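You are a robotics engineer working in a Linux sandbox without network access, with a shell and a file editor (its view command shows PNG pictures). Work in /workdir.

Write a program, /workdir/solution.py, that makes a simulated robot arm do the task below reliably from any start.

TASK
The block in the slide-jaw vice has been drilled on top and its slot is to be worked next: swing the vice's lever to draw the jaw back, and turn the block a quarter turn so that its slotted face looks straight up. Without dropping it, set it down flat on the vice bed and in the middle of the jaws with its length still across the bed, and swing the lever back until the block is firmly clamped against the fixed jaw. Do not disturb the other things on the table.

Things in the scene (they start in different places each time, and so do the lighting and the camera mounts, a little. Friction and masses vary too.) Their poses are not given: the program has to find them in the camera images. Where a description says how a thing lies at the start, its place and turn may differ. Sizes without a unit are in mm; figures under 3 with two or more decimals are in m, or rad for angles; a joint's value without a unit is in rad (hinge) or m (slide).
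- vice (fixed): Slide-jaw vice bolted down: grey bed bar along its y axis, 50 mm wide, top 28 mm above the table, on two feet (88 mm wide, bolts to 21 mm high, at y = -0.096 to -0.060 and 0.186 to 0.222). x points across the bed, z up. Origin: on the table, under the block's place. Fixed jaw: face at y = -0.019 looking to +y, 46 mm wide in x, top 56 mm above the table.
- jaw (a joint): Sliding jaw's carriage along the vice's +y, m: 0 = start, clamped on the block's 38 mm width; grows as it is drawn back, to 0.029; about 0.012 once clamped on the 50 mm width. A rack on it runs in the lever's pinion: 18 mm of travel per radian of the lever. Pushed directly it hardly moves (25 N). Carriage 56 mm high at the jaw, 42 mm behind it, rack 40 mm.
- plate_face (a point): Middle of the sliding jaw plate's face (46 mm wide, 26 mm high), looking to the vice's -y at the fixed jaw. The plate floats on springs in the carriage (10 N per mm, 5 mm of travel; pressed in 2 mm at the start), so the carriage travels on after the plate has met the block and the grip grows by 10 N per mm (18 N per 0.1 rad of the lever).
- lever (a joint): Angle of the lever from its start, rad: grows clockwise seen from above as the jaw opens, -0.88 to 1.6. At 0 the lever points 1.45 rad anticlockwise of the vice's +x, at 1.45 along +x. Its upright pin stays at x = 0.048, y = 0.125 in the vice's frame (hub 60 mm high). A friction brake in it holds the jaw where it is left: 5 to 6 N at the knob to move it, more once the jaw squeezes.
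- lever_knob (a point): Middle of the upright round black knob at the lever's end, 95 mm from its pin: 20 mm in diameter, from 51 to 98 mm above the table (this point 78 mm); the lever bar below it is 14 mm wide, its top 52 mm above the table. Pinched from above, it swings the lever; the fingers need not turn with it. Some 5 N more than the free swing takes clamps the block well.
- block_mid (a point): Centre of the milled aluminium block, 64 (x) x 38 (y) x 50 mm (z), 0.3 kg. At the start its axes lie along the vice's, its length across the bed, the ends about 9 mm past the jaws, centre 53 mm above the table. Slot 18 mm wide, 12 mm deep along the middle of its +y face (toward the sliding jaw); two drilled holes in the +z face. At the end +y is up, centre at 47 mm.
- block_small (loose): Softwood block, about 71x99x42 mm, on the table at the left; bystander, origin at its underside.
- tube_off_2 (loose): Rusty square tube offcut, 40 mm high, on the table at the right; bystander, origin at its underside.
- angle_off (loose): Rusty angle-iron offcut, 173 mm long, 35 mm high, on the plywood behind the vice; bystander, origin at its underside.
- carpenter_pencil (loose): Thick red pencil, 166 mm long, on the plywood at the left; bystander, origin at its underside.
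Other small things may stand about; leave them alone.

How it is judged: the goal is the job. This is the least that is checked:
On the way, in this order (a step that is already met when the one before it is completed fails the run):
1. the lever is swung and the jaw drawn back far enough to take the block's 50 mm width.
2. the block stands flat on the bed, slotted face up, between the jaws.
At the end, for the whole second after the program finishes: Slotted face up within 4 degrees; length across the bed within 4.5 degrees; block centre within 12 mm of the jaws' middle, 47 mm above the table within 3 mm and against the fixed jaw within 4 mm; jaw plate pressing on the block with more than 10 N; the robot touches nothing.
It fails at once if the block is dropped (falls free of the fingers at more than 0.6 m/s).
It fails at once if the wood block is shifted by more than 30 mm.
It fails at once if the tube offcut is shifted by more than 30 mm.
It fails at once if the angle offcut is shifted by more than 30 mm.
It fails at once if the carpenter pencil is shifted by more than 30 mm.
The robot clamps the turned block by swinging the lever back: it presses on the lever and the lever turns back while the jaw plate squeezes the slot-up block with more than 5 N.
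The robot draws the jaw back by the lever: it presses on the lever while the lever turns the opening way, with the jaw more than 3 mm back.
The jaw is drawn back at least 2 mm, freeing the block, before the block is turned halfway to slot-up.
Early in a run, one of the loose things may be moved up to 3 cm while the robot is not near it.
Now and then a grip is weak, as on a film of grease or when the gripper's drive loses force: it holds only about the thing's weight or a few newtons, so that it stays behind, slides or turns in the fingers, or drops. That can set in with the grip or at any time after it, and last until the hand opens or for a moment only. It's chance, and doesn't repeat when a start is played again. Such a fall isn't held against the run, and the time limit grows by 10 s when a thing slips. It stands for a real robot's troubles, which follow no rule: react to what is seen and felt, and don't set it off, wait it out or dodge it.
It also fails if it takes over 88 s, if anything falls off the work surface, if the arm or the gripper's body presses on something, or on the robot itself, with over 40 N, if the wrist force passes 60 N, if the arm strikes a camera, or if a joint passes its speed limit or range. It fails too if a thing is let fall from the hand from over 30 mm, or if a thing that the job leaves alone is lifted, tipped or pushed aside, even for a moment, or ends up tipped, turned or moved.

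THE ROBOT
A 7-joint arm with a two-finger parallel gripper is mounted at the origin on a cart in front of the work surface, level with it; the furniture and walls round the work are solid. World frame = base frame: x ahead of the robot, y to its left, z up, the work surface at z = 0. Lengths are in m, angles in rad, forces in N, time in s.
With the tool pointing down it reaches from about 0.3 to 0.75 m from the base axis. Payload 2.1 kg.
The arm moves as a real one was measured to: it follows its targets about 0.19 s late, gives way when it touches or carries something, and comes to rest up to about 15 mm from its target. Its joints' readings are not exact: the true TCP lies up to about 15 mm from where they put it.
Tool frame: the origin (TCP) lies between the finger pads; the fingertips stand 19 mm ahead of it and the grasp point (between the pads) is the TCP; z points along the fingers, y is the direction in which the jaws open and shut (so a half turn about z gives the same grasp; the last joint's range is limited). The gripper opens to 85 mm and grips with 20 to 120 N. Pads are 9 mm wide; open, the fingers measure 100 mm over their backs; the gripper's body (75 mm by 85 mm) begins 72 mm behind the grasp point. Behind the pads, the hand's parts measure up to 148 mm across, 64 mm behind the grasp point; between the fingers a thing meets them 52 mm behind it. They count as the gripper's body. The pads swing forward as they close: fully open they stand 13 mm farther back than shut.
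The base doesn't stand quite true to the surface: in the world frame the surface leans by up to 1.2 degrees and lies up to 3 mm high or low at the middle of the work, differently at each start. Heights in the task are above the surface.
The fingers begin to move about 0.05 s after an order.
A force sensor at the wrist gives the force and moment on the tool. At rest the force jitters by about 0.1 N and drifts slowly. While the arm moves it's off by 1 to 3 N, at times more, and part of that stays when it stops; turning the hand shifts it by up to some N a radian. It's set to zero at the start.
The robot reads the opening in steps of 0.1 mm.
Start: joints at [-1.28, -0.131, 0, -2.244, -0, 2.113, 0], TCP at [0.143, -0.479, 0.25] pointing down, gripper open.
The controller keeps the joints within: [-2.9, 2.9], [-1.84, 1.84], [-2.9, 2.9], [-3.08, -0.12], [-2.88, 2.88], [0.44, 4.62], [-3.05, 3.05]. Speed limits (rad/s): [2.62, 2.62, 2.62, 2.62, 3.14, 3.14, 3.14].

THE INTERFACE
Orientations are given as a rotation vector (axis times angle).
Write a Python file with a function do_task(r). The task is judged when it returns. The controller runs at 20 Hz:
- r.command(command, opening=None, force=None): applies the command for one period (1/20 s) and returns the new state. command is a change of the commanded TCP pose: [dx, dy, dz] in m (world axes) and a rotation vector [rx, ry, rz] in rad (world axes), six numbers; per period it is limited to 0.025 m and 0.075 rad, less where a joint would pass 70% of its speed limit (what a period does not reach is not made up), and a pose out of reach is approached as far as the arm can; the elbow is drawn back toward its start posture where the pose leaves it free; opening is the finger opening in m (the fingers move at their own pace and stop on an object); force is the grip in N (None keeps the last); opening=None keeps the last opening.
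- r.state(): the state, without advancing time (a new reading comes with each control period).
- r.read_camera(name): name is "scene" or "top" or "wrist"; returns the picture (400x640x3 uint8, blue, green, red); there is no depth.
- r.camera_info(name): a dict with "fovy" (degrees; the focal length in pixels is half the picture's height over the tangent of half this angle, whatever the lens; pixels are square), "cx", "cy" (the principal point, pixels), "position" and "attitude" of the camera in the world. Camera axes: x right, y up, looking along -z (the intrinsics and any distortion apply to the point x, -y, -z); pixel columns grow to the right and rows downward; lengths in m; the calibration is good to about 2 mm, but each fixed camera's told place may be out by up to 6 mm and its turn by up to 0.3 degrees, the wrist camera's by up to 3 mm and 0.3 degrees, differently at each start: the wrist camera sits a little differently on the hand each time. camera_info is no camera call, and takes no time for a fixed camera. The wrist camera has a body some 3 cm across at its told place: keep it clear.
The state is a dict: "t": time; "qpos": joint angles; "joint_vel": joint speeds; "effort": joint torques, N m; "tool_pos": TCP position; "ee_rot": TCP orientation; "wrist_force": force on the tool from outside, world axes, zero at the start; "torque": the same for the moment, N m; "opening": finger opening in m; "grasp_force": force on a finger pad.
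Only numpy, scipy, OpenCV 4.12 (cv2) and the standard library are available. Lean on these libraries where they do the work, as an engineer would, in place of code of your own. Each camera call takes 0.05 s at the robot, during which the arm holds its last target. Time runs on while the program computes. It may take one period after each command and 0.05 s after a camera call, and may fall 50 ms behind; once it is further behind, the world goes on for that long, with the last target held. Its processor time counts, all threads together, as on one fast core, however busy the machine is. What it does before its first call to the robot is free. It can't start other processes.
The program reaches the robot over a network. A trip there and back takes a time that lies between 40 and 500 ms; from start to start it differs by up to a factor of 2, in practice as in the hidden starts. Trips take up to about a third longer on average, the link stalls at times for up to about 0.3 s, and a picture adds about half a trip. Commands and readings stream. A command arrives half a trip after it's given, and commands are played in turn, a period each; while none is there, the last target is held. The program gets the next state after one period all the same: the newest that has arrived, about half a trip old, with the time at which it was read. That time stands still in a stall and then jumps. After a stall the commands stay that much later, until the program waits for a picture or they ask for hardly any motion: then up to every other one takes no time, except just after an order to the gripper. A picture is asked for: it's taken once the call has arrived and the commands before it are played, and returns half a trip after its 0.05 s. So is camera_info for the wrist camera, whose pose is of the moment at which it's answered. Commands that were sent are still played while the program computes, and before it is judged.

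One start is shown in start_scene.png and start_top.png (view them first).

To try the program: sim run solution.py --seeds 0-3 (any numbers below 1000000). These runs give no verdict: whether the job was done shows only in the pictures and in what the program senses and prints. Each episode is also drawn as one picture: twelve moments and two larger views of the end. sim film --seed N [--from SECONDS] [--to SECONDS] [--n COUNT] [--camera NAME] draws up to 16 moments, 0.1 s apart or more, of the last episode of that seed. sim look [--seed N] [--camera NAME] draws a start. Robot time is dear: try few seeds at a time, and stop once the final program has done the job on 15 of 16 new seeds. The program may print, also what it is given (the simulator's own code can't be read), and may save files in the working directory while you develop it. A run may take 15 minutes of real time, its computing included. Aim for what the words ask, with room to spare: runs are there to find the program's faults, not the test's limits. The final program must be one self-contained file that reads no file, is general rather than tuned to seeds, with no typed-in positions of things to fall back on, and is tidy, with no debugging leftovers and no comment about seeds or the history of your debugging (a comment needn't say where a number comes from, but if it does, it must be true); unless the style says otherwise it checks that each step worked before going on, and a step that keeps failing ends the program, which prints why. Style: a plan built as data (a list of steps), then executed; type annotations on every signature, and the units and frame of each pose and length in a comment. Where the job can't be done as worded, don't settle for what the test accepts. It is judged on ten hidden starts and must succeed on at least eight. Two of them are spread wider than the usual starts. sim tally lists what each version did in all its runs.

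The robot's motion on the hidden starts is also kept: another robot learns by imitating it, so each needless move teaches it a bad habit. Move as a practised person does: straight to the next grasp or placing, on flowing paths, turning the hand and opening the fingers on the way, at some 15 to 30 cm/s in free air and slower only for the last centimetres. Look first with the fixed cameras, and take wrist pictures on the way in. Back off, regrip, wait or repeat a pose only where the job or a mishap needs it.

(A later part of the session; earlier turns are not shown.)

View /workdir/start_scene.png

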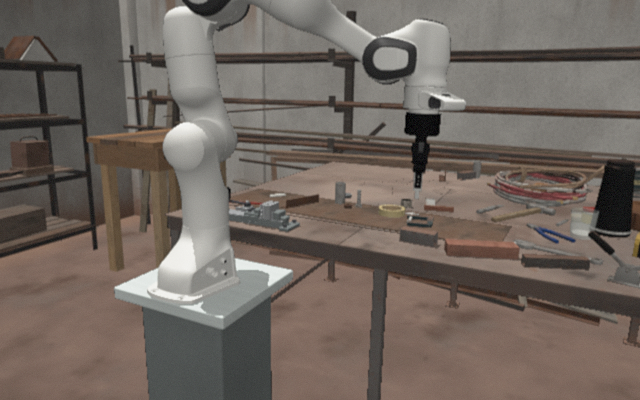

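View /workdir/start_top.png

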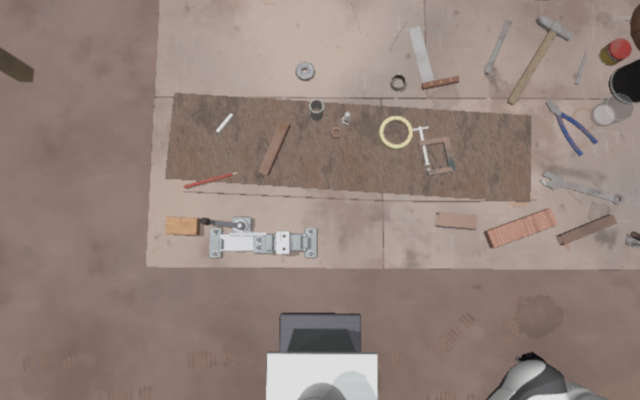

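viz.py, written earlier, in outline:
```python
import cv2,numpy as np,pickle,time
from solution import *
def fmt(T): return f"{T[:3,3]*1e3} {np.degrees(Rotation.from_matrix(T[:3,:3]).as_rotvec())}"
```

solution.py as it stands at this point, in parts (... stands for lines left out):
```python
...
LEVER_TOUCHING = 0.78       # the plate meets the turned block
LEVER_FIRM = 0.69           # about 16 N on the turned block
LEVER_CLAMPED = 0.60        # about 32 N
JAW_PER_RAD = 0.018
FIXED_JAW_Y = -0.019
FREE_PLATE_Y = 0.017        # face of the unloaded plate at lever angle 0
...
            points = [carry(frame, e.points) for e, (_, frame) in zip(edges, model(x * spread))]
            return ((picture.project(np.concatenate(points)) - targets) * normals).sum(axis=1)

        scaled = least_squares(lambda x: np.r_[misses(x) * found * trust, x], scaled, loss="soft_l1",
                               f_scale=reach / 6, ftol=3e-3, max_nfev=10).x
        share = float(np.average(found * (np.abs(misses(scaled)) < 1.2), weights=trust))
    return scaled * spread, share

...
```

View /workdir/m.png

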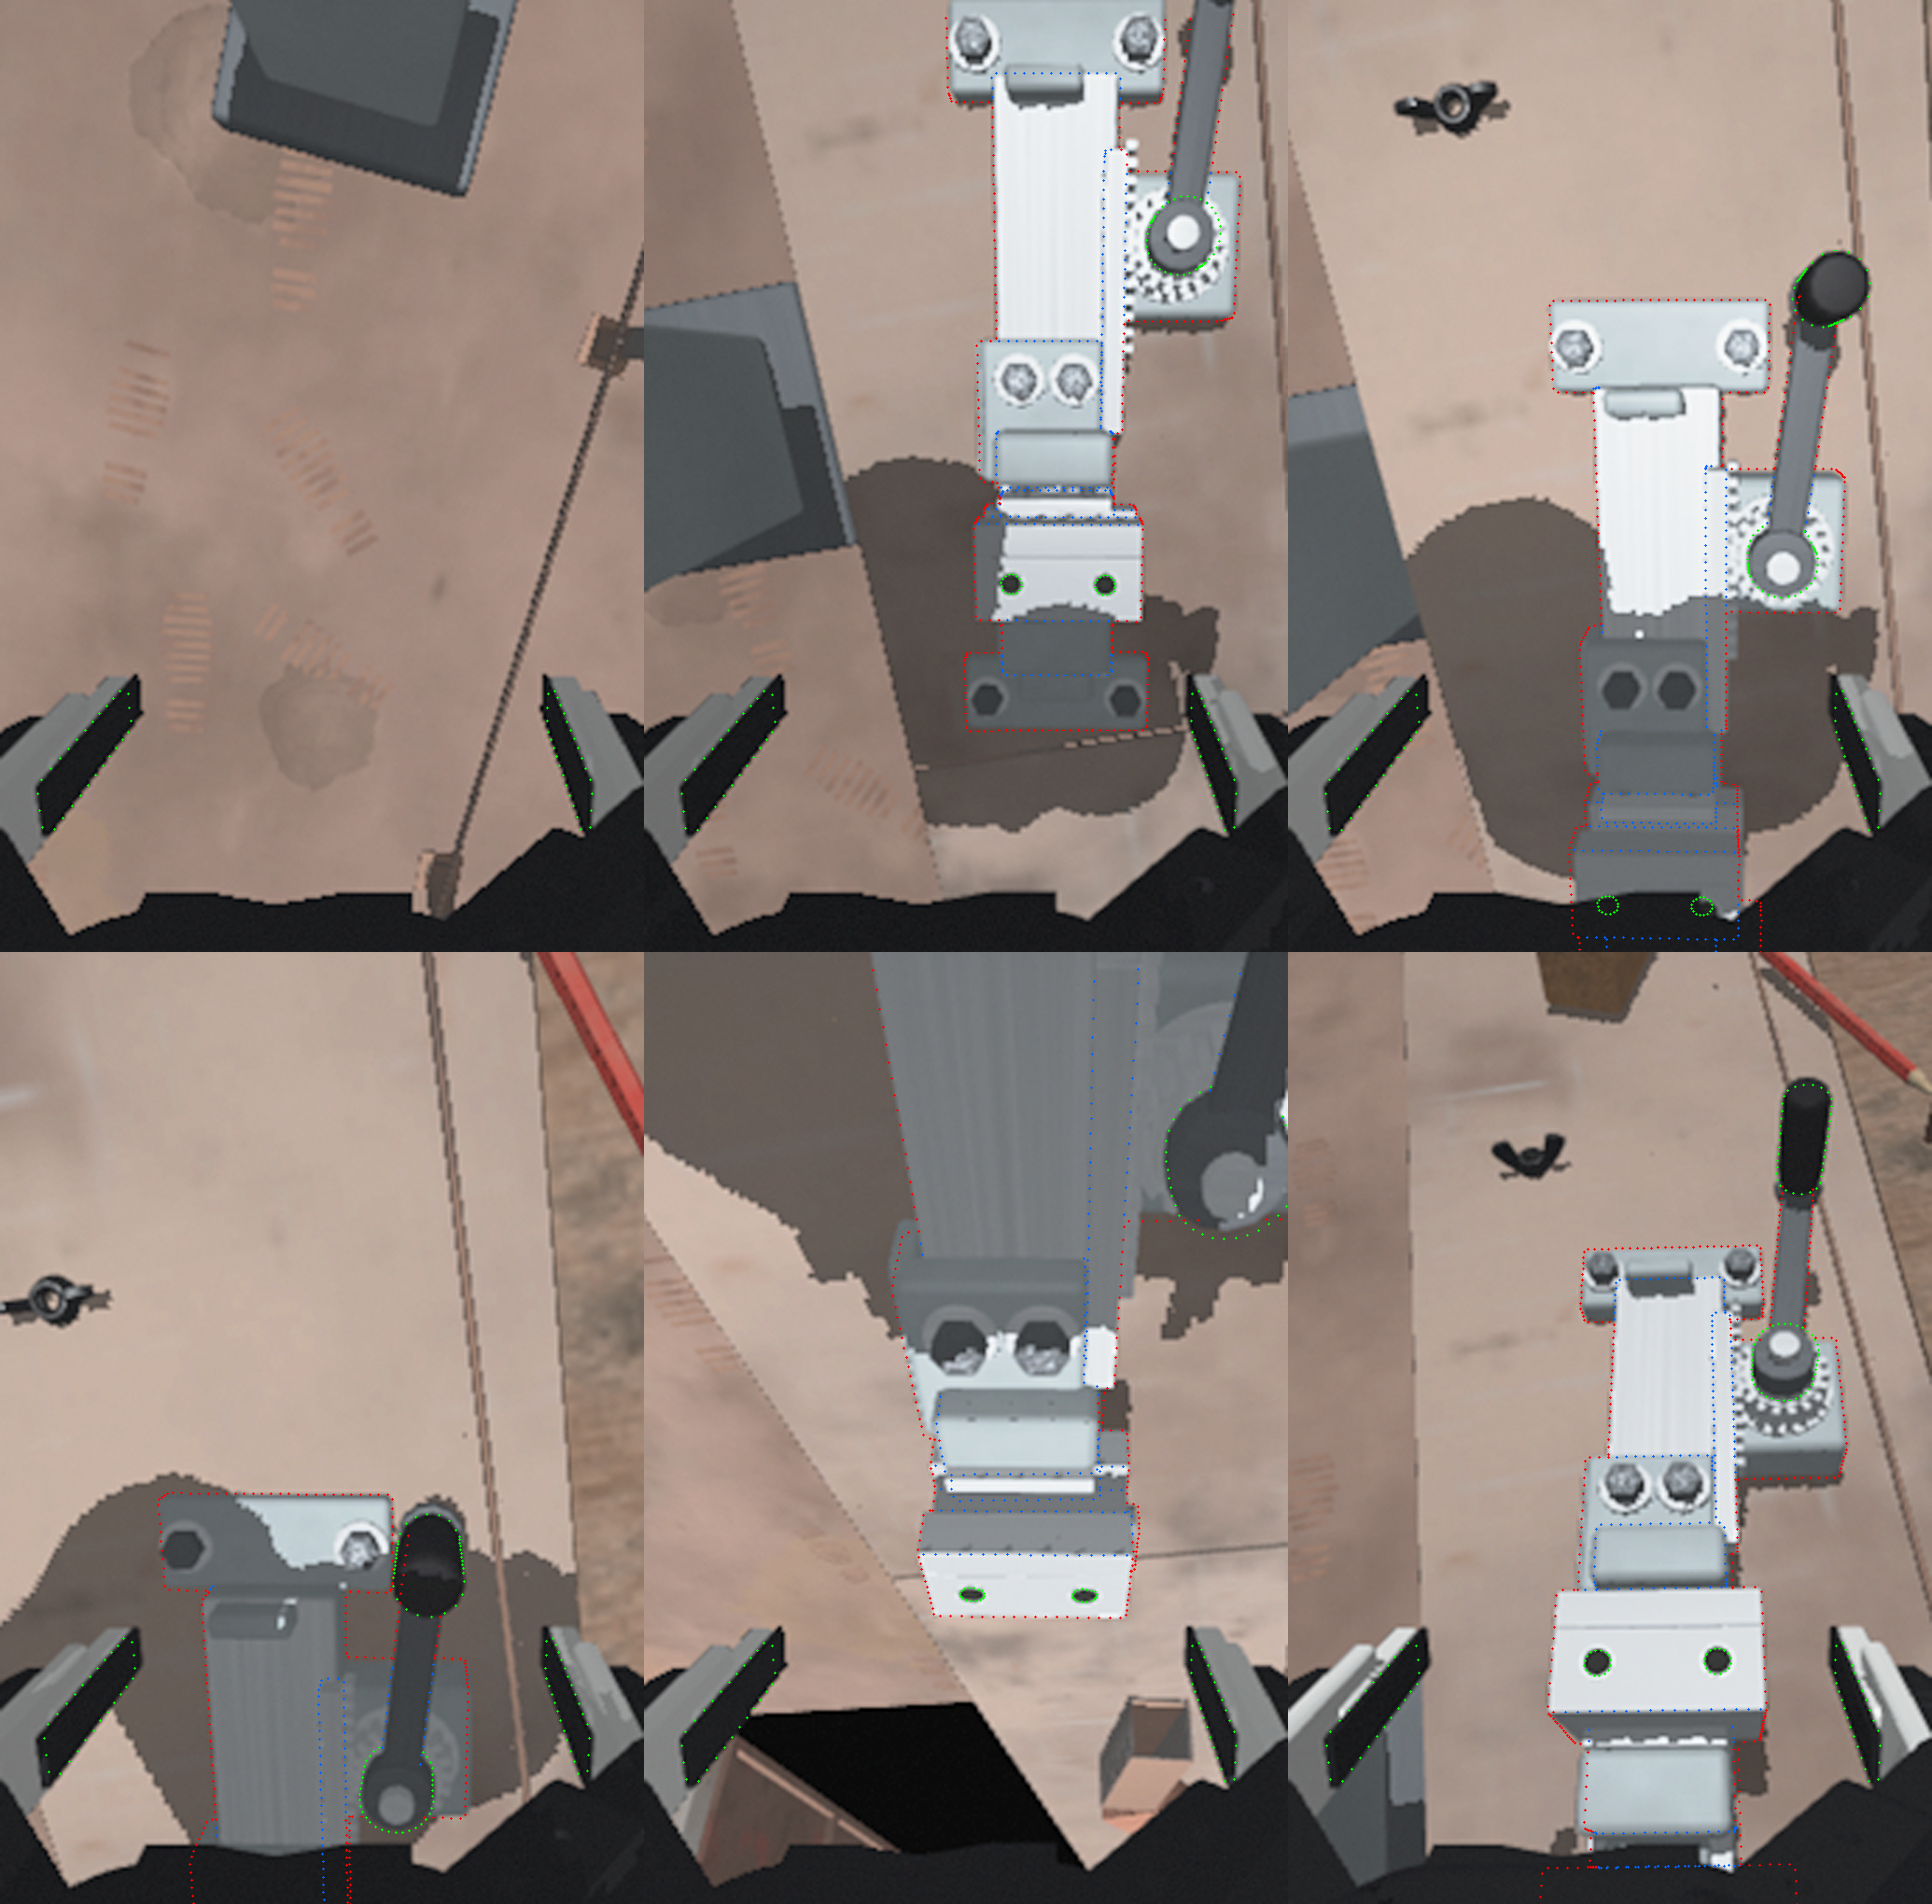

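```bash
cd /workdir; python3 - <<'E'
s=open('solution.py').read()
s=s.replace('-31.5, 6','-41.5, 6')
s=s.replace('''        scaled = least_squares(lambda x: np.r_[misses(x) * found * trust, x], scaled, loss="soft_l1",
                               f_scale=reach / 6, ftol=3e-3, max_nfev=10).x
''','''        def residuals(x: Array) -> Array:
            miss = misses(x)    # stray edges are discounted, the expectation is not
            return np.r_[found * trust * miss / (1 + (6 * miss / reach) ** 2) ** 0.25, x]

        scaled = least_squares(residuals, scaled, ftol=3e-3, max_nfev=8).x
''')
s+='''

# ---------------------------------------------------------------- arm

Path = Callable[[float], Pose]      # share of the way (0 to 1) -> tool pose in the world


def curve(*poses: Pose) -> Path:
    """A smooth path from the first tool pose (world) to the last, rounding those between."""
    angles = (Rotation.from_matrix([p[:3, :3] for p in poses]) * HAND_DOWN.inv()).as_euler("ZXY")
    degree = min(2, len(poses) - 1)
    knots = np.r_[[0] * degree, np.linspace(0, 1, len(poses) - degree + 1), [1] * degree]
    spline = BSpline(knots, np.c_[[p[:3, 3] for p in poses], angles], degree)

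    def path(share: float) -> Pose:
        point = spline(share)
        return pose(point[:3], (Rotation.from_euler("ZXY", point[3:]) * HAND_DOWN).as_rotvec())

    return path


class Arm:
    """Follows tool poses (world), trimming away the sag and friction of the compliant arm."""

    def __init__(self, robot: Any) -> None:
        self.robot = robot
        self.state = robot.state()
        self.goal = self.sent = self.tool       # world: where it should be, and what it was told
        self.goals = deque([self.goal] * 20, maxlen=20)
        self.trim = np.zeros(6)                 # m, rad; world axes
        self.give = np.zeros(3)                 # m/N along the tool axes
        self.fingers = (FULL_OPENING, KNOB_GRIP)
        asked = self.state["t"]
        self.lens = robot.camera_info("wrist")
        trip = robot.state()["t"] - asked
        self.lag = min(14, round((ARM_LAG + trip) / PERIOD))    # periods from order to reading
        self.camera = np.linalg.inv(self.tool) @ pose(self.lens["position"], self.lens["attitude"])

    @property
    def tool(self) -> Pose:
        """Tool pose as read (world)."""
        return pose(self.state["tool_pos"], self.state["ee_rot"])

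    @property
    def force(self) -> Array:
        """Force on the tool (N, world axes)."""
        return np.asarray(self.state["wrist_force"])

    @property
    def opening(self) -> float:
        """Gap between the pads (m)."""
        return float(self.state["opening"])

    def step(self, goal: Pose, trimming: bool = True) -> None:
        """Aim at `goal` (world) for one period."""
        self.goal = goal
        self.goals.append(goal)
        change = difference(nudged(goal, self.trim), self.sent)
        change /= max(1.0, np.linalg.norm(change[:3]) / 0.024, np.linalg.norm(change[3:]) / 0.074)
        self.sent = nudged(self.sent, change)
        before = self.state["t"]
        self.state = self.robot.command(change, *self.fingers)
        if trimming and self.state["t"] > before:
            tool = self.tool
            error = difference(self.goals[-1 - self.lag], tool)
            error[:3] += tool[:3, :3] @ (self.give * (self.force @ tool[:3, :3]))
            limit = np.array([0.006] * 3 + [0.03] * 3)
            # At speed the error says more about the link's delay than about the arm.
            rush = difference(goal, self.goals[-3 - self.lag]) / (5 * limit)
            self.trim += 2.8 * PERIOD * np.clip(error, -limit, limit) / (1 + rush @ rush)
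            self.trim = np.clip(self.trim, -7 * limit, 7 * limit)

    def follow(self, path: Path, speed: float, until: Callable[[], bool] = lambda: False) -> bool:
        """Run along a path at up to `speed` (m/s). False if `until` or a collision stopped it."""
        shares = np.linspace(0, 1, 21)
        poses = [path(share) for share in shares]
        moves = np.array([difference(b, a) for a, b in zip(poses, poses[1:])])
        times = np.r_[0, np.cumsum(np.maximum(np.linalg.norm(moves[:, :3], axis=1) / speed,
                                              np.linalg.norm(moves[:, 3:], axis=1) / TURN_RATE))]
        ramp = np.hanning(6 + round(9 * speed / FAST))[1:-1]
        pace = np.convolve(np.ones(int(times[-1] / PERIOD) + 1), ramp)
        allowed = max(FORCE_LIMIT, np.linalg.norm(self.force) + 5)
        for done in np.cumsum(pace) / pace.sum():
            self.step(path(float(np.interp(done * times[-1], times, shares))))
            if until() or np.linalg.norm(self.force) > allowed:
                self.step(self.goals[-self.lag], trimming=False)
                return False
        return True

    def move(self, poses: Sequence[Pose], speed: float,
             until: Callable[[], bool] = lambda: False) -> bool:
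        """Go to the last of `poses` (world), rounding the others."""
        return self.follow(curve(self.goal, *poses), speed, until)

    def wait(self, ready: Callable[[], bool], longest: float, trimming: bool = True) -> None:
        """Hold the goal until `ready`, for at most `longest` seconds."""
        for _ in range(round(longest / PERIOD)):
            self.step(self.goal, trimming)
            if ready():
                return

    def arrive(self, tolerance: Vector) -> None:
        """Let the tool catch up with its goal to within `tolerance` (m, along the tool axes)."""
        def there() -> bool:
            error = difference(self.goal, self.tool)
            return bool((np.abs(error[:3] @ self.goal[:3, :3]) < tolerance).all()
                        and np.linalg.norm(error[3:]) < 0.025 and self.slower_than(0.08))

        self.wait(there, 1.6)

    def slower_than(self, rate: float) -> bool:
        """Whether every joint turns at less than `rate` (rad/s)."""
        return bool(np.abs(self.state["joint_vel"]).max() < rate)

    def grip(self, width: float, force: float) -> None:
        """Close on a thing `width` (m) wide, and wait for the fingers to stop."""
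        self.fingers = (0.0, force)
        readings: dict[float, float] = {}

        def stopped() -> bool:
            readings[self.state["t"]] = self.opening
            return self.opening < width + 0.006 and np.ptp(list(readings.values())[-3:]) < 0.0005

        self.wait(stopped, 1.5, trimming=False)

    def release(self, opening: float) -> None:
        """Open the fingers to `opening` (m)."""
        self.fingers = (opening, self.fingers[1])
        self.give = np.zeros(3)
        self.wait(lambda: self.opening > opening - 0.008, 1.5, trimming=False)

    def look(self) -> Picture:
        """A wrist picture, taken once the arm is slow enough for its pose to be known."""
        self.wait(lambda: self.slower_than(0.05), 1.0)
        image = self.robot.read_camera("wrist")
        self.state = self.robot.state()
        return Picture(image, self.lens, self.tool @ self.camera)


# ---------------------------------------------------------------- the job

def hand(position: Vector, lean: float = 0.0, yaw: float = 0.0) -> Pose:
    """Tool pose (m, vice frame): pointing down, leant about x, then turned about z (rad)."""
    return pose(position, (Rotation.from_euler("ZX", [yaw, lean]) * HAND_DOWN).as_rotvec())


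def knob_grip(angle: float) -> Pose:
    """Tool pose (vice frame) on the knob, its pads facing the way the knob travels."""
    return hand(carry(lever_pose(angle), np.array([LEVER_LENGTH, 0, KNOB_GRIP_Z])),
                yaw=LEVER_HEADING - angle - np.pi / 2)


def backed(tool: Pose, distance: float) -> Pose:
    """A tool pose drawn back by `distance` (m) along the fingers."""
    return tool @ pose((0, 0, -distance))


def lean_of(tool: Pose) -> float:
    """Turn (rad) of a tool pose (vice frame) about x, from pointing down."""
    return float(np.arctan2(tool[1, 2], -tool[2, 2]))


class Job:
    """What is known of the scene, with the actions and checks that the plan is made of."""

    def __init__(self, robot: Any) -> None:
        self.arm = Arm(robot)
        self.vice = pose()                  # world; set by find_vice
        self.lever = 0.0                    # rad
        self.block = pose((0, 0, BED_Z + BLOCK_SIZE[2] / 2))    # vice frame
        self.in_hand = pose()               # the block in the tool frame, while it is held
        self.vice_match = self.block_match = self.pad_match = 0.0   # shares of edges found
        self.way_out: list[Pose] = []       # world: tool poses that lead clear of the last grip
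        self.squeeze = 0.0                  # N at the knob, beyond the free swing's

    def in_vice(self, frame: Pose) -> Pose:
        """A world pose in the vice frame."""
        return np.linalg.inv(self.vice) @ frame

    def gap_middle(self) -> float:
        """Midway between the jaws (m, vice y)."""
        return (FIXED_JAW_Y + FREE_PLATE_Y + JAW_PER_RAD * self.lever) / 2

    def hand_angle(self) -> float:
        """The lever angle (rad) at which the knob is between the fingers."""
        x, y, _ = self.in_vice(self.arm.tool)[:3, 3] - PIN
        return LEVER_HEADING - float(np.arctan2(y, x))

    def travel(self, target: Pose, opening: float) -> None:
        """Let go, back out and go to `target` (vice frame), setting the fingers on the way."""
        if self.arm.fingers[0] == 0:
            self.arm.release(FULL_OPENING if self.arm.opening > 0.03 else opening)
        leaving, self.way_out = self.way_out, []
        self.arm.fingers = (max(opening, self.arm.fingers[0]), KNOB_GRIP)
        self.arm.move([*leaving, self.vice @ target], FAST)
        self.arm.fingers = (opening, KNOB_GRIP)

    def see_vice(self, picture: Picture, others: Sequence[Placed], reach: float) -> None:
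        """Place the vice and its lever afresh, since the arm's errors change with its posture.
        The vice may lie up to `reach` (m) across the picture from where it is expected."""
        shifts = grid((reach, reach, 0), reach / 12) @ picture.from_world[:3, :3]
        shift, _ = best_shift(picture, vice_parts(self.vice, self.lever), others, shifts)
        spread = np.array([0.005] * 3 + [0.005, 0.005, 0.01, 0.05])     # m, rad
        vice, lever, self.vice_match = fit_vice(picture, pose(shift) @ self.vice, self.lever,
                                                None, spread, others)
        if self.sees_vice():
            self.vice, self.lever = vice, lever

    def see_block(self, picture: Picture, expected: Pose) -> None:
        """Place the block, searching between the jaws if it is not at `expected` (world)."""
        others = vice_parts(self.vice, self.lever) + hand_parts(self.arm.tool, self.arm.opening)
        found = fit_block(picture, expected, others)
        if found[1] < 0.8:
            around = self.vice @ pose((self.in_vice(expected)[0, 3], self.gap_middle(), 0.066))
            found = max(found, search_block(picture, around, others), key=lambda item: item[1])
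        self.block_match = found[1]
        self.block = self.in_vice(found[0] if self.sees_block() else expected)

    def survey(self, with_block: bool, reach: float = 0.018) -> None:
        """Look at the vice, and the block resting in it, with an empty hand."""
        picture = self.arm.look()
        others = hand_parts(self.arm.tool, self.arm.opening) + [(BLOCK, self.vice @ self.block)]
        self.see_vice(picture, others, reach)
        if with_block:
            self.see_block(picture, self.vice @ self.block)

    def swing(self, start: float, end: float, speed: float, until: Callable[[], bool]) -> bool:
        """Carry the knob round the pin between two lever angles (rad), yielding across its arc."""
        self.arm.give = np.array([0.0004, 0.0, 0.0004])
        return self.arm.follow(lambda share: self.vice @ knob_grip(start + share * (end - start)),
                               speed, lambda: until() or not self.holds_knob())

    def leave_knob(self) -> None:
        """Note where the lever is, stop pushing on it and open the fingers."""
        arm = self.arm
        self.lever = self.hand_angle()
        along = arm.goal[:3, 1]
        arm.trim[:3] -= along * (along @ arm.trim[:3])
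        arm.goal = self.vice @ knob_grip(self.lever)
        arm.release(KNOB_OPENING)
        self.way_out = [backed(arm.goal, 0.075)]

    # Actions

    def find_vice(self) -> None:
        robot = self.arm.robot
        lens = robot.camera_info("top")
        picture = Picture(robot.read_camera("top"), lens, pose(lens["position"], lens["attitude"]))
        spread = np.array([0.01, 0.01, 0.0005, 0.002, 0.002, 0.05, 0.01])   # m, rad
        self.vice, _, self.vice_match = fit_vice(picture, search_vice(picture, self.block),
                                                 self.lever, self.block, spread, [])

    def align_camera(self) -> None:
        """Correct the wrist camera's told place on the hand by where it sees the open pads."""
        picture, tool = self.arm.look(), self.arm.tool
        shift, self.pad_match = fit(picture, lambda x: [(OPEN_PADS, tool @ pose(x))],
                                    np.full(3, 0.002), [], (9, 4, 2))
        if self.sees_pads():
            self.arm.camera = pose(-shift) @ self.arm.camera

    def approach_knob(self) -> None:
        self.travel(knob_grip(self.lever) @ pose((-0.015, 0, -0.065)), KNOB_OPENING)
        self.survey(with_block=False, reach=0.03)

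    def grip_knob(self) -> None:
        target = self.vice @ knob_grip(self.lever)
        self.way_out = [backed(target, 0.06)]
        if self.arm.move([backed(target, 0.04), target], 1.5 * NEAR):
            self.arm.arrive((0.0015, 0.004, 0.004))
            self.arm.grip(KNOB_WIDTH, KNOB_GRIP)

    def open_jaw(self) -> None:
        if self.swing(self.lever, LEVER_OPEN, NEAR, lambda: False):
            self.arm.wait(lambda: self.hand_angle() > LEVER_OPEN - 0.04, 1.5)
        self.leave_knob()

    def block_grip(self) -> Pose:
        """Tool pose (vice frame) on the block's ends, leant back by half the turn it needs."""
        lean = np.clip((roll_of(self.block) - np.pi / 2) / 2, -np.pi / 4, np.pi / 4)
        yaw = np.arctan2(self.block[1, 0], self.block[0, 0])
        return backed(hand(self.block[:3, 3], lean, yaw), -PAD_SETBACK)

    def approach_block(self) -> None:
        self.travel(backed(self.block_grip(), 0.07), FULL_OPENING)
        self.survey(with_block=True)

    def grip_block(self) -> None:
        arm, target = self.arm, self.vice @ self.block_grip()
        self.way_out = [backed(target, 0.06)]
        if arm.move([backed(target, 0.04), target], 1.5 * NEAR):
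            arm.arrive((0.002, 0.002, 0.003))
            arm.grip(BLOCK_SIZE[0], BLOCK_GRIP)
            self.in_hand = np.linalg.inv(arm.tool) @ self.vice @ self.block
            self.in_hand[1, 3] = 0.0

    def placing(self) -> tuple[Pose, float]:
        """Tool pose (vice frame) that stands the held block between the jaws, and the height (m)
        of the block's centre there: slot up, or as near to it as the hand can lean."""
        options = []
        for quarters in range(-1, 4):
            height = BED_Z + BLOCK_SIZE[1 if quarters % 2 else 2] / 2
            block = pose((0, self.gap_middle(), height), (quarters * np.pi / 2, 0, 0))
            tool = block @ np.linalg.inv(self.in_hand)
            options.append(((abs(lean_of(tool)) > MAX_LEAN, abs(quarters - 1)), tool, height))
        return min(options, key=lambda option: option[0])[1:]

    def turn_block(self) -> None:
        """Lift the block just clear of the jaws, turn it, and see how it now lies in the hand."""
        arm = self.arm
        place, height = self.placing()
        tool = self.in_vice(arm.goal)
        rise = np.array([0, self.gap_middle(), TURN_Z]) - (tool @ self.in_hand)[:3, 3]
        route = [pose(rise * (1, 1, 0.5)) @ tool, pose(rise) @ tool,
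                 pose((0, 0, TURN_Z - height)) @ place]
        if arm.move([self.vice @ p for p in route], NEAR, lambda: not self.holds_block()):
            picture = arm.look()
            expected = arm.tool @ self.in_hand
            self.see_vice(picture, hand_parts(arm.tool, arm.opening) + [(BLOCK, expected)], 0.018)
            self.see_block(picture, expected)
            self.in_hand = np.linalg.inv(arm.tool) @ self.vice @ self.block
        self.way_out = [backed(arm.goal, 0.05)]

    def set_block_down(self) -> None:
        """Lower the block between the jaws until the bed is felt."""
        arm = self.arm
        place, _ = self.placing()
        hanging = float(arm.force[2])

        def stop() -> bool:
            return arm.force[2] > hanging + 6 or not self.holds_block()

        def above(height: float) -> Pose:
            return self.vice @ pose((0, 0, height)) @ place

        arm.move([above(0.034)], NEAR)
        arm.arrive((0.0025, 0.003, 0.0025))
        hanging = float(arm.force[2])
        if arm.move([above(0.004)], 0.6 * NEAR, stop) and arm.move([above(-0.008)], SLOW, stop):
            arm.wait(stop, 1.0)
        self.block = self.in_vice(arm.tool @ self.in_hand)
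        self.way_out = [backed(arm.tool, 0.06)]

    def leave_block(self) -> None:
        """Let go of the block and head for the knob, looking back at the vice from above it."""
        arm = self.arm
        arm.trim[:2] = difference(arm.sent, arm.tool)[:2]
        arm.goal = pose(arm.tool[:3, 3] - arm.goal[:3, 3]) @ arm.goal
        self.way_out = [pose((0, 0, 0.085)) @ backed(arm.goal, 0.02)]
        self.travel(knob_grip(self.lever) @ pose((-0.015, 0, -0.065)), KNOB_OPENING)
        self.survey(with_block=True)

    def clamp(self) -> None:
        """Swing the lever back, easing into the squeeze and feeling it grow."""
        arm = self.arm
        pushes: list[float] = []    # N, along the knob's way
        free: list[float] = []

        def tight() -> bool:
            pushes.append(float(arm.force @ arm.tool[:3, 1]))
            if LEVER_TOUCHING + 0.05 < self.hand_angle() < LEVER_TOUCHING + 0.4:
                free.append(pushes[-1])
            self.squeeze = float(np.mean(pushes[-3:]) - (np.median(free) if free else FREE_SWING))
            return self.hand_angle() < LEVER_CLAMPED + 0.02 or self.squeeze > 9

        easing = min(self.lever, LEVER_TOUCHING)
        if (self.swing(self.lever, easing, NEAR, tight)
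                and self.swing(easing, LEVER_CLAMPED - 0.03, SLOW, tight)):
            arm.wait(tight, 2.0)
        self.leave_knob()

    def withdraw(self) -> None:
        self.travel(knob_grip(self.lever) @ pose((-0.03, 0, -0.09)), KNOB_OPENING)
        self.block[1, 3] = FIXED_JAW_Y + BLOCK_SIZE[2] / 2
        self.survey(with_block=True)

    # Checks

    def sees_vice(self) -> bool:
        return self.vice_match > 0.55

    def sees_block(self) -> bool:
        return self.block_match > 0.6

    def sees_pads(self) -> bool:
        return self.pad_match > 0.5

    def holds(self, width: float) -> bool:
        """Whether the fingers are closed on something `width` (m) wide."""
        return self.arm.fingers[0] == 0 and abs(self.arm.opening - width) < 0.005

    def holds_knob(self) -> bool:
        return self.holds(KNOB_WIDTH)

    def holds_block(self) -> bool:
        return self.holds(BLOCK_SIZE[0])

    def jaw_is_open(self) -> bool:
        return self.lever > LEVER_WIDE_ENOUGH

    def block_is_down(self) -> bool:
        return self.block[2, 3] < self.placing()[1] + 0.007

    def slot_is_up(self) -> bool:
        return self.block[2, 1] > np.cos(np.radians(10))

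    def block_is_seated(self) -> bool:
        x, _, z = self.block[:3, 3]
        return self.slot_is_up() and abs(x) < 0.008 and z < BED_Z + BLOCK_SIZE[1] / 2 + 0.008

    def block_is_clamped(self) -> bool:
        return self.lever < LEVER_FIRM and self.squeeze > 2


# ---------------------------------------------------------------- the plan

class Check(NamedTuple):
    passes: Callable[[Job], bool]
    complaint: str
    resume: Optional[str] = None    # the step to go back to; by default the same one


class Step(NamedTuple):
    name: str
    action: Callable[[Job], None]
    checks: list[Check]


VICE_SEEN = Check(Job.sees_vice, "the vice is not recognised")
BLOCK_SEEN = Check(Job.sees_block, "the block is not seen in the vice")
BLOCK_HELD = Check(Job.holds_block, "the block is not in the fingers", "approach block")
JAW_OPEN = Check(Job.jaw_is_open, "the jaw is not far enough back", "approach knob")
BLOCK_SEATED = Check(Job.block_is_seated, "the block is not slot-up on the bed", "approach block")

PLAN = [
    Step("find vice", Job.find_vice, [VICE_SEEN]),
    Step("align camera", Job.align_camera, [Check(Job.sees_pads, "the pads are not recognised")]),
    Step("approach knob", Job.approach_knob, [VICE_SEEN]),
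    Step("grip knob to open", Job.grip_knob,
         [Check(Job.holds_knob, "the knob is not in the fingers", "approach knob")]),
    Step("open jaw", Job.open_jaw, [JAW_OPEN]),
    Step("approach block", Job.approach_block, [VICE_SEEN, JAW_OPEN, BLOCK_SEEN]),
    Step("grip block", Job.grip_block, [BLOCK_HELD]),
    Step("turn block", Job.turn_block, [BLOCK_HELD, VICE_SEEN, BLOCK_SEEN]),
    Step("set block down", Job.set_block_down,
         [BLOCK_HELD, Check(Job.block_is_down, "the block stopped above the bed", "turn block"),
          Check(Job.slot_is_up, "the block needs a further turn", "approach block")]),
    Step("leave block", Job.leave_block, [VICE_SEEN, BLOCK_SEATED]),
    Step("grip knob to clamp", Job.grip_knob,
         [Check(Job.holds_knob, "the knob is not in the fingers", "leave block")]),
    Step("clamp", Job.clamp, [Check(Job.block_is_clamped, "no firm squeeze was felt", "leave block")]),
    Step("withdraw", Job.withdraw,
         [VICE_SEEN, Check(Job.block_is_clamped, "the lever is not tight", "leave block")]),
]
MAX_FAILURES = 4    # of any one step


def execute(plan: Sequence[Step], job: Job) -> None:
    """Run the steps in turn; a failed check sends the plan back to the step that it names."""
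    names = [step.name for step in plan]
    failures: Counter[str] = Counter()
    index = 0
    while index < len(plan):
        step = plan[index]
        step.action(job)
        failed = next((check for check in step.checks if not check.passes(job)), None)
        if failed is None:
            index += 1
            continue
        failures[step.name] += 1
        if failures[step.name] == MAX_FAILURES:
            raise Abort(f"'{step.name}' failed {MAX_FAILURES} times: {failed.complaint}")
        index = names.index(failed.resume or step.name)
        print(f"After '{step.name}' {failed.complaint}; going on from '{names[index]}'.")


def do_task(r: Any) -> None:
    try:
        execute(PLAN, Job(r))
    except Abort as reason:
        print(f"Stopped: {reason}.")
    else:
        print("The block is clamped slot-up.")
'''
s=s.replace('JAW_PER_RAD = 0.018','FREE_SWING = 5.5            # N at the knob\nJAW_PER_RAD = 0.018')
open('solution.py','w').write(s)
E
cat > tail.py <<'E'


# ---- development logging
import pickle,time
np.set_printoptions(suppress=True,precision=1,linewidth=170)
def fmt(T): return f"{T[:3,3]*1e3}{np.degrees(Rotation.from_matrix(T[:3,:3]).as_rotvec())}"
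D={'pics':[],'log':[]};CUR=['']
_pi=Picture.__init__
def pi(self,im,lens,cam): _pi(self,im,lens,cam); D['pics'].append(dict(step=CUR[0],im=im,lens=lens,cam=cam))
Picture.__init__=pi
_st=Arm.step
def st(self,goal,trimming=True): _st(self,goal,trimming); D['log'].append((CUR[0],goal,self.trim.copy(),self.state))
Arm.step=st
def wrap(s):
    def a(j):
        CUR[0]=s.name;n=len(D['pics']);m=len(D['log']);pre=(j.vice,j.lever,j.block.copy(),j.in_hand.copy());s.action(j)
        for p in D['pics'][n:]: p.update(pre=pre,vice=j.vice,lever=j.lever,block=j.block.copy(),tool=j.arm.tool,opening=j.arm.opening)
        F=max([np.linalg.norm(l[3]['wrist_force']) for l in D['log'][m:]]+[0])
        x=f"V{fmt(j.vice)} {j.vice_match:.2f} B{fmt(j.block)} {j.block_match:.2f}" if len(D['pics'])>n else f"err{difference(j.arm.goal,j.arm.tool)[:3]@j.arm.goal[:3,:3]*1e3} gf {j.arm.state['grasp_force']:.0f} sq {j.squeeze:.1f} B{fmt(j.block)}"
        if 'align' in s.name:x=f"{j.arm.camera[:3,3]*1e3} d{(j.arm.camera-np.linalg.inv(j.arm.tool)@D['pics'][-1]['cam'])[:3,3]*1e3} {j.pad_match:.2f} lag {j.arm.lag}"
        print(f"{j.arm.state['t']:5.1f} {s.name:18} F{F:4.1f} o{j.arm.opening*1e3:.1f} L{j.lever:.2f} {x}")
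    return s._replace(action=a)
PLAN=[wrap(s) for s in PLAN]
_do=do_task
def do_task(r):
    try:_do(r)
    finally:
        n=f"data/{TAG}_{int(r.camera_info('top')['fovy']*1e4)}.pkl";print(n);pickle.dump(D,open(n,'wb'))
E
cat > dev.sh <<'E'
# usage: dev.sh tag seeds [extra.py]
(cat solution.py; echo "TAG='$1'"; cat tail.py $3) > dev.py; sim run dev.py --seeds $2
E
cat > show.py <<'E'
import sys
from viz import *
rows=[]
for f in sys.argv[1:]:
  for p in pickle.load(open(f,'rb'))['pics'][2:]:
    P=Picture(p['im'],p['lens'],p['cam']);c=P.project((p['vice']@p['block'])[:3,3]);x=int(np.clip((c[0]+300)/2-190,0,260))
    o=draw(p['im'],P,vice_parts(p['vice'],p['lever'])+[(BLOCK,p['vice']@p['block'])],hand_parts(p['tool'],p['opening']),(x,0,380,330),2)
    cv2.putText(o,p['step'],(5,650),0,.8,(0,255,255),2);rows.append(o)
while len(rows)%3:rows.append(rows[0]*0)
cv2.imwrite('m.png',np.vstack([np.hstack(rows[i:i+3]) for i in range(0,len(rows),3)]))
E
sh dev.sh a 1; python3 show.py data/a_*
```

View /workdir/m.png

```text
seed 1: ran (46.16 s, 1.54 s of it while the program computed)
  peaks (forces smoothed over 0.04 s; joint_speed as a share of its limit): {'wrist_N': 12.22, 'joint_speed': 0.66}
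  printed:
      0.0 find vice          F 0.0 o85.4 L0.00 V[521.1  19.8   0. ][ 0.  -0.   9.2] 0.94 B[ 0.  0. 53.][0. 0. 0.] 0.00
      0.5 align camera       F 0.1 o85.0 L0.00 [ -70.1  -19.3 -153.3] d[-0.3 -1.4 -0.8] 0.96 lag 4
      5.2 approach knob      F 4.4 o46.0 L-0.00 V[544.    8.1   4.9][-0.1 -0.1 11.2] 0.92 B[ 0.  0. 53.][0. 0. 0.] 0.00
      7.1 grip knob to open  F 5.7 o18.2 L-0.00 err[-0.2  1.   0.6] gf 52 sq 0.0 B[ 0.  0. 53.][0. 0. 0.]
      9.3 open jaw           F 8.1 o41.6 L1.42 err[ 0.5 -3.7  1. ] gf 0 sq 0.0 B[ 0.  0. 53.][0. 0. 0.]
     12.4 approach block     F 4.5 o85.0 L1.42 V[534.5  11.4   4.1][-0.1 -0.1 11.4] 0.83 B[-0.   0.9 55.3][ 0.1  0.3 -0.1] 0.99
     14.6 grip block         F13.0 o62.1 L1.42 err[-0.9 -3.7  1.7] gf 100 sq 0.0 B[-0.   0.9 55.3][ 0.1  0.3 -0.1]
     17.7 turn block         F 7.6 o62.1 L1.39 V[530.4   1.9   3.5][ 0.4 -0.5 10.7] 0.77 B[11.1 20.4 89.5][89.7 -0.9  2.5] 0.92
     20.5 set block down     F 4.3 o62.1 L1.39 err[-7.2  2.6  5.3] gf 100 sq 0.0 B[-2.2 12.8 47.9][90.2 -0.  -0.2]
     23.9 leave block        F 5.4 o46.0 L1.40 V[540.6   2.2   6.8][-0.9 -0.2 11. ] 0.78 B[ 3.8 -5.4 67.5][59.3  0.1 -0.2] 0.70
    After 'leave block' the block is not slot-up on the bed; going on from 'approach block'.
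     27.5 approach block     F 3.4 o85.0 L1.40 V[534.5   7.6   3.2][-0.9 -0.2 11.2] 0.83 B[ 3.6 10.7 52.5][100.1   0.4   0.2] 1.00
     29.9 grip block         F 3.6 o60.6 L1.40 err[-0.8 -6.   0.1] gf 102 sq 0.0 B[ 3.6 10.7 52.5][100.1   0.4   0.2]
     31.9 turn block         F 5.2 o60.6 L1.40 V[534.9   9.2   5.3][-0.8 -0.1 11.2] 0.84 B[-5.2  3.7 84.5][79.6 -1.5 -0.8] 0.98
     34.7 set block down     F10.5 o60.6 L1.40 err[ 1.3 -2.9 -1.5] gf 101 sq 0.0 B[ 3.  10.5 49. ][90.2  0.1 -0.4]
     38.1 leave block        F 4.2 o46.0 L1.41 V[540.8   2.1   7. ][-1.2  0.1 11.1] 0.82 B[ 5.5  9.4 47.4][89.8 -0.5 -0.5] 0.81
     40.1 grip knob to clamp F 5.1 o17.4 L1.41 err[-4.   0.7 -0.2] gf 51 sq 0.0 B[ 5.5  9.4 47.4][89.8 -0.5 -0.5]
     42.6 clamp              F 7.8 o39.6 L0.62 err[-4.3  3.  -1.7] gf 0 sq 2.7 B[ 5.5  9.4 47.4][89.8 -0.5 -0.5]
     44.7 withdraw           F 3.6 o46.0 L0.62 V[542.5   5.5   7.2][-1.1  0.1 11. ] 0.85 B[ 5.1  4.6 47.9][89.9 -0.3 -0.2] 0.92
    The block is clamped slot-up.
    data/a_467094.pkl
seed 1 drawn, picture: /workdir/pics/film_2_1.png
1 run
```

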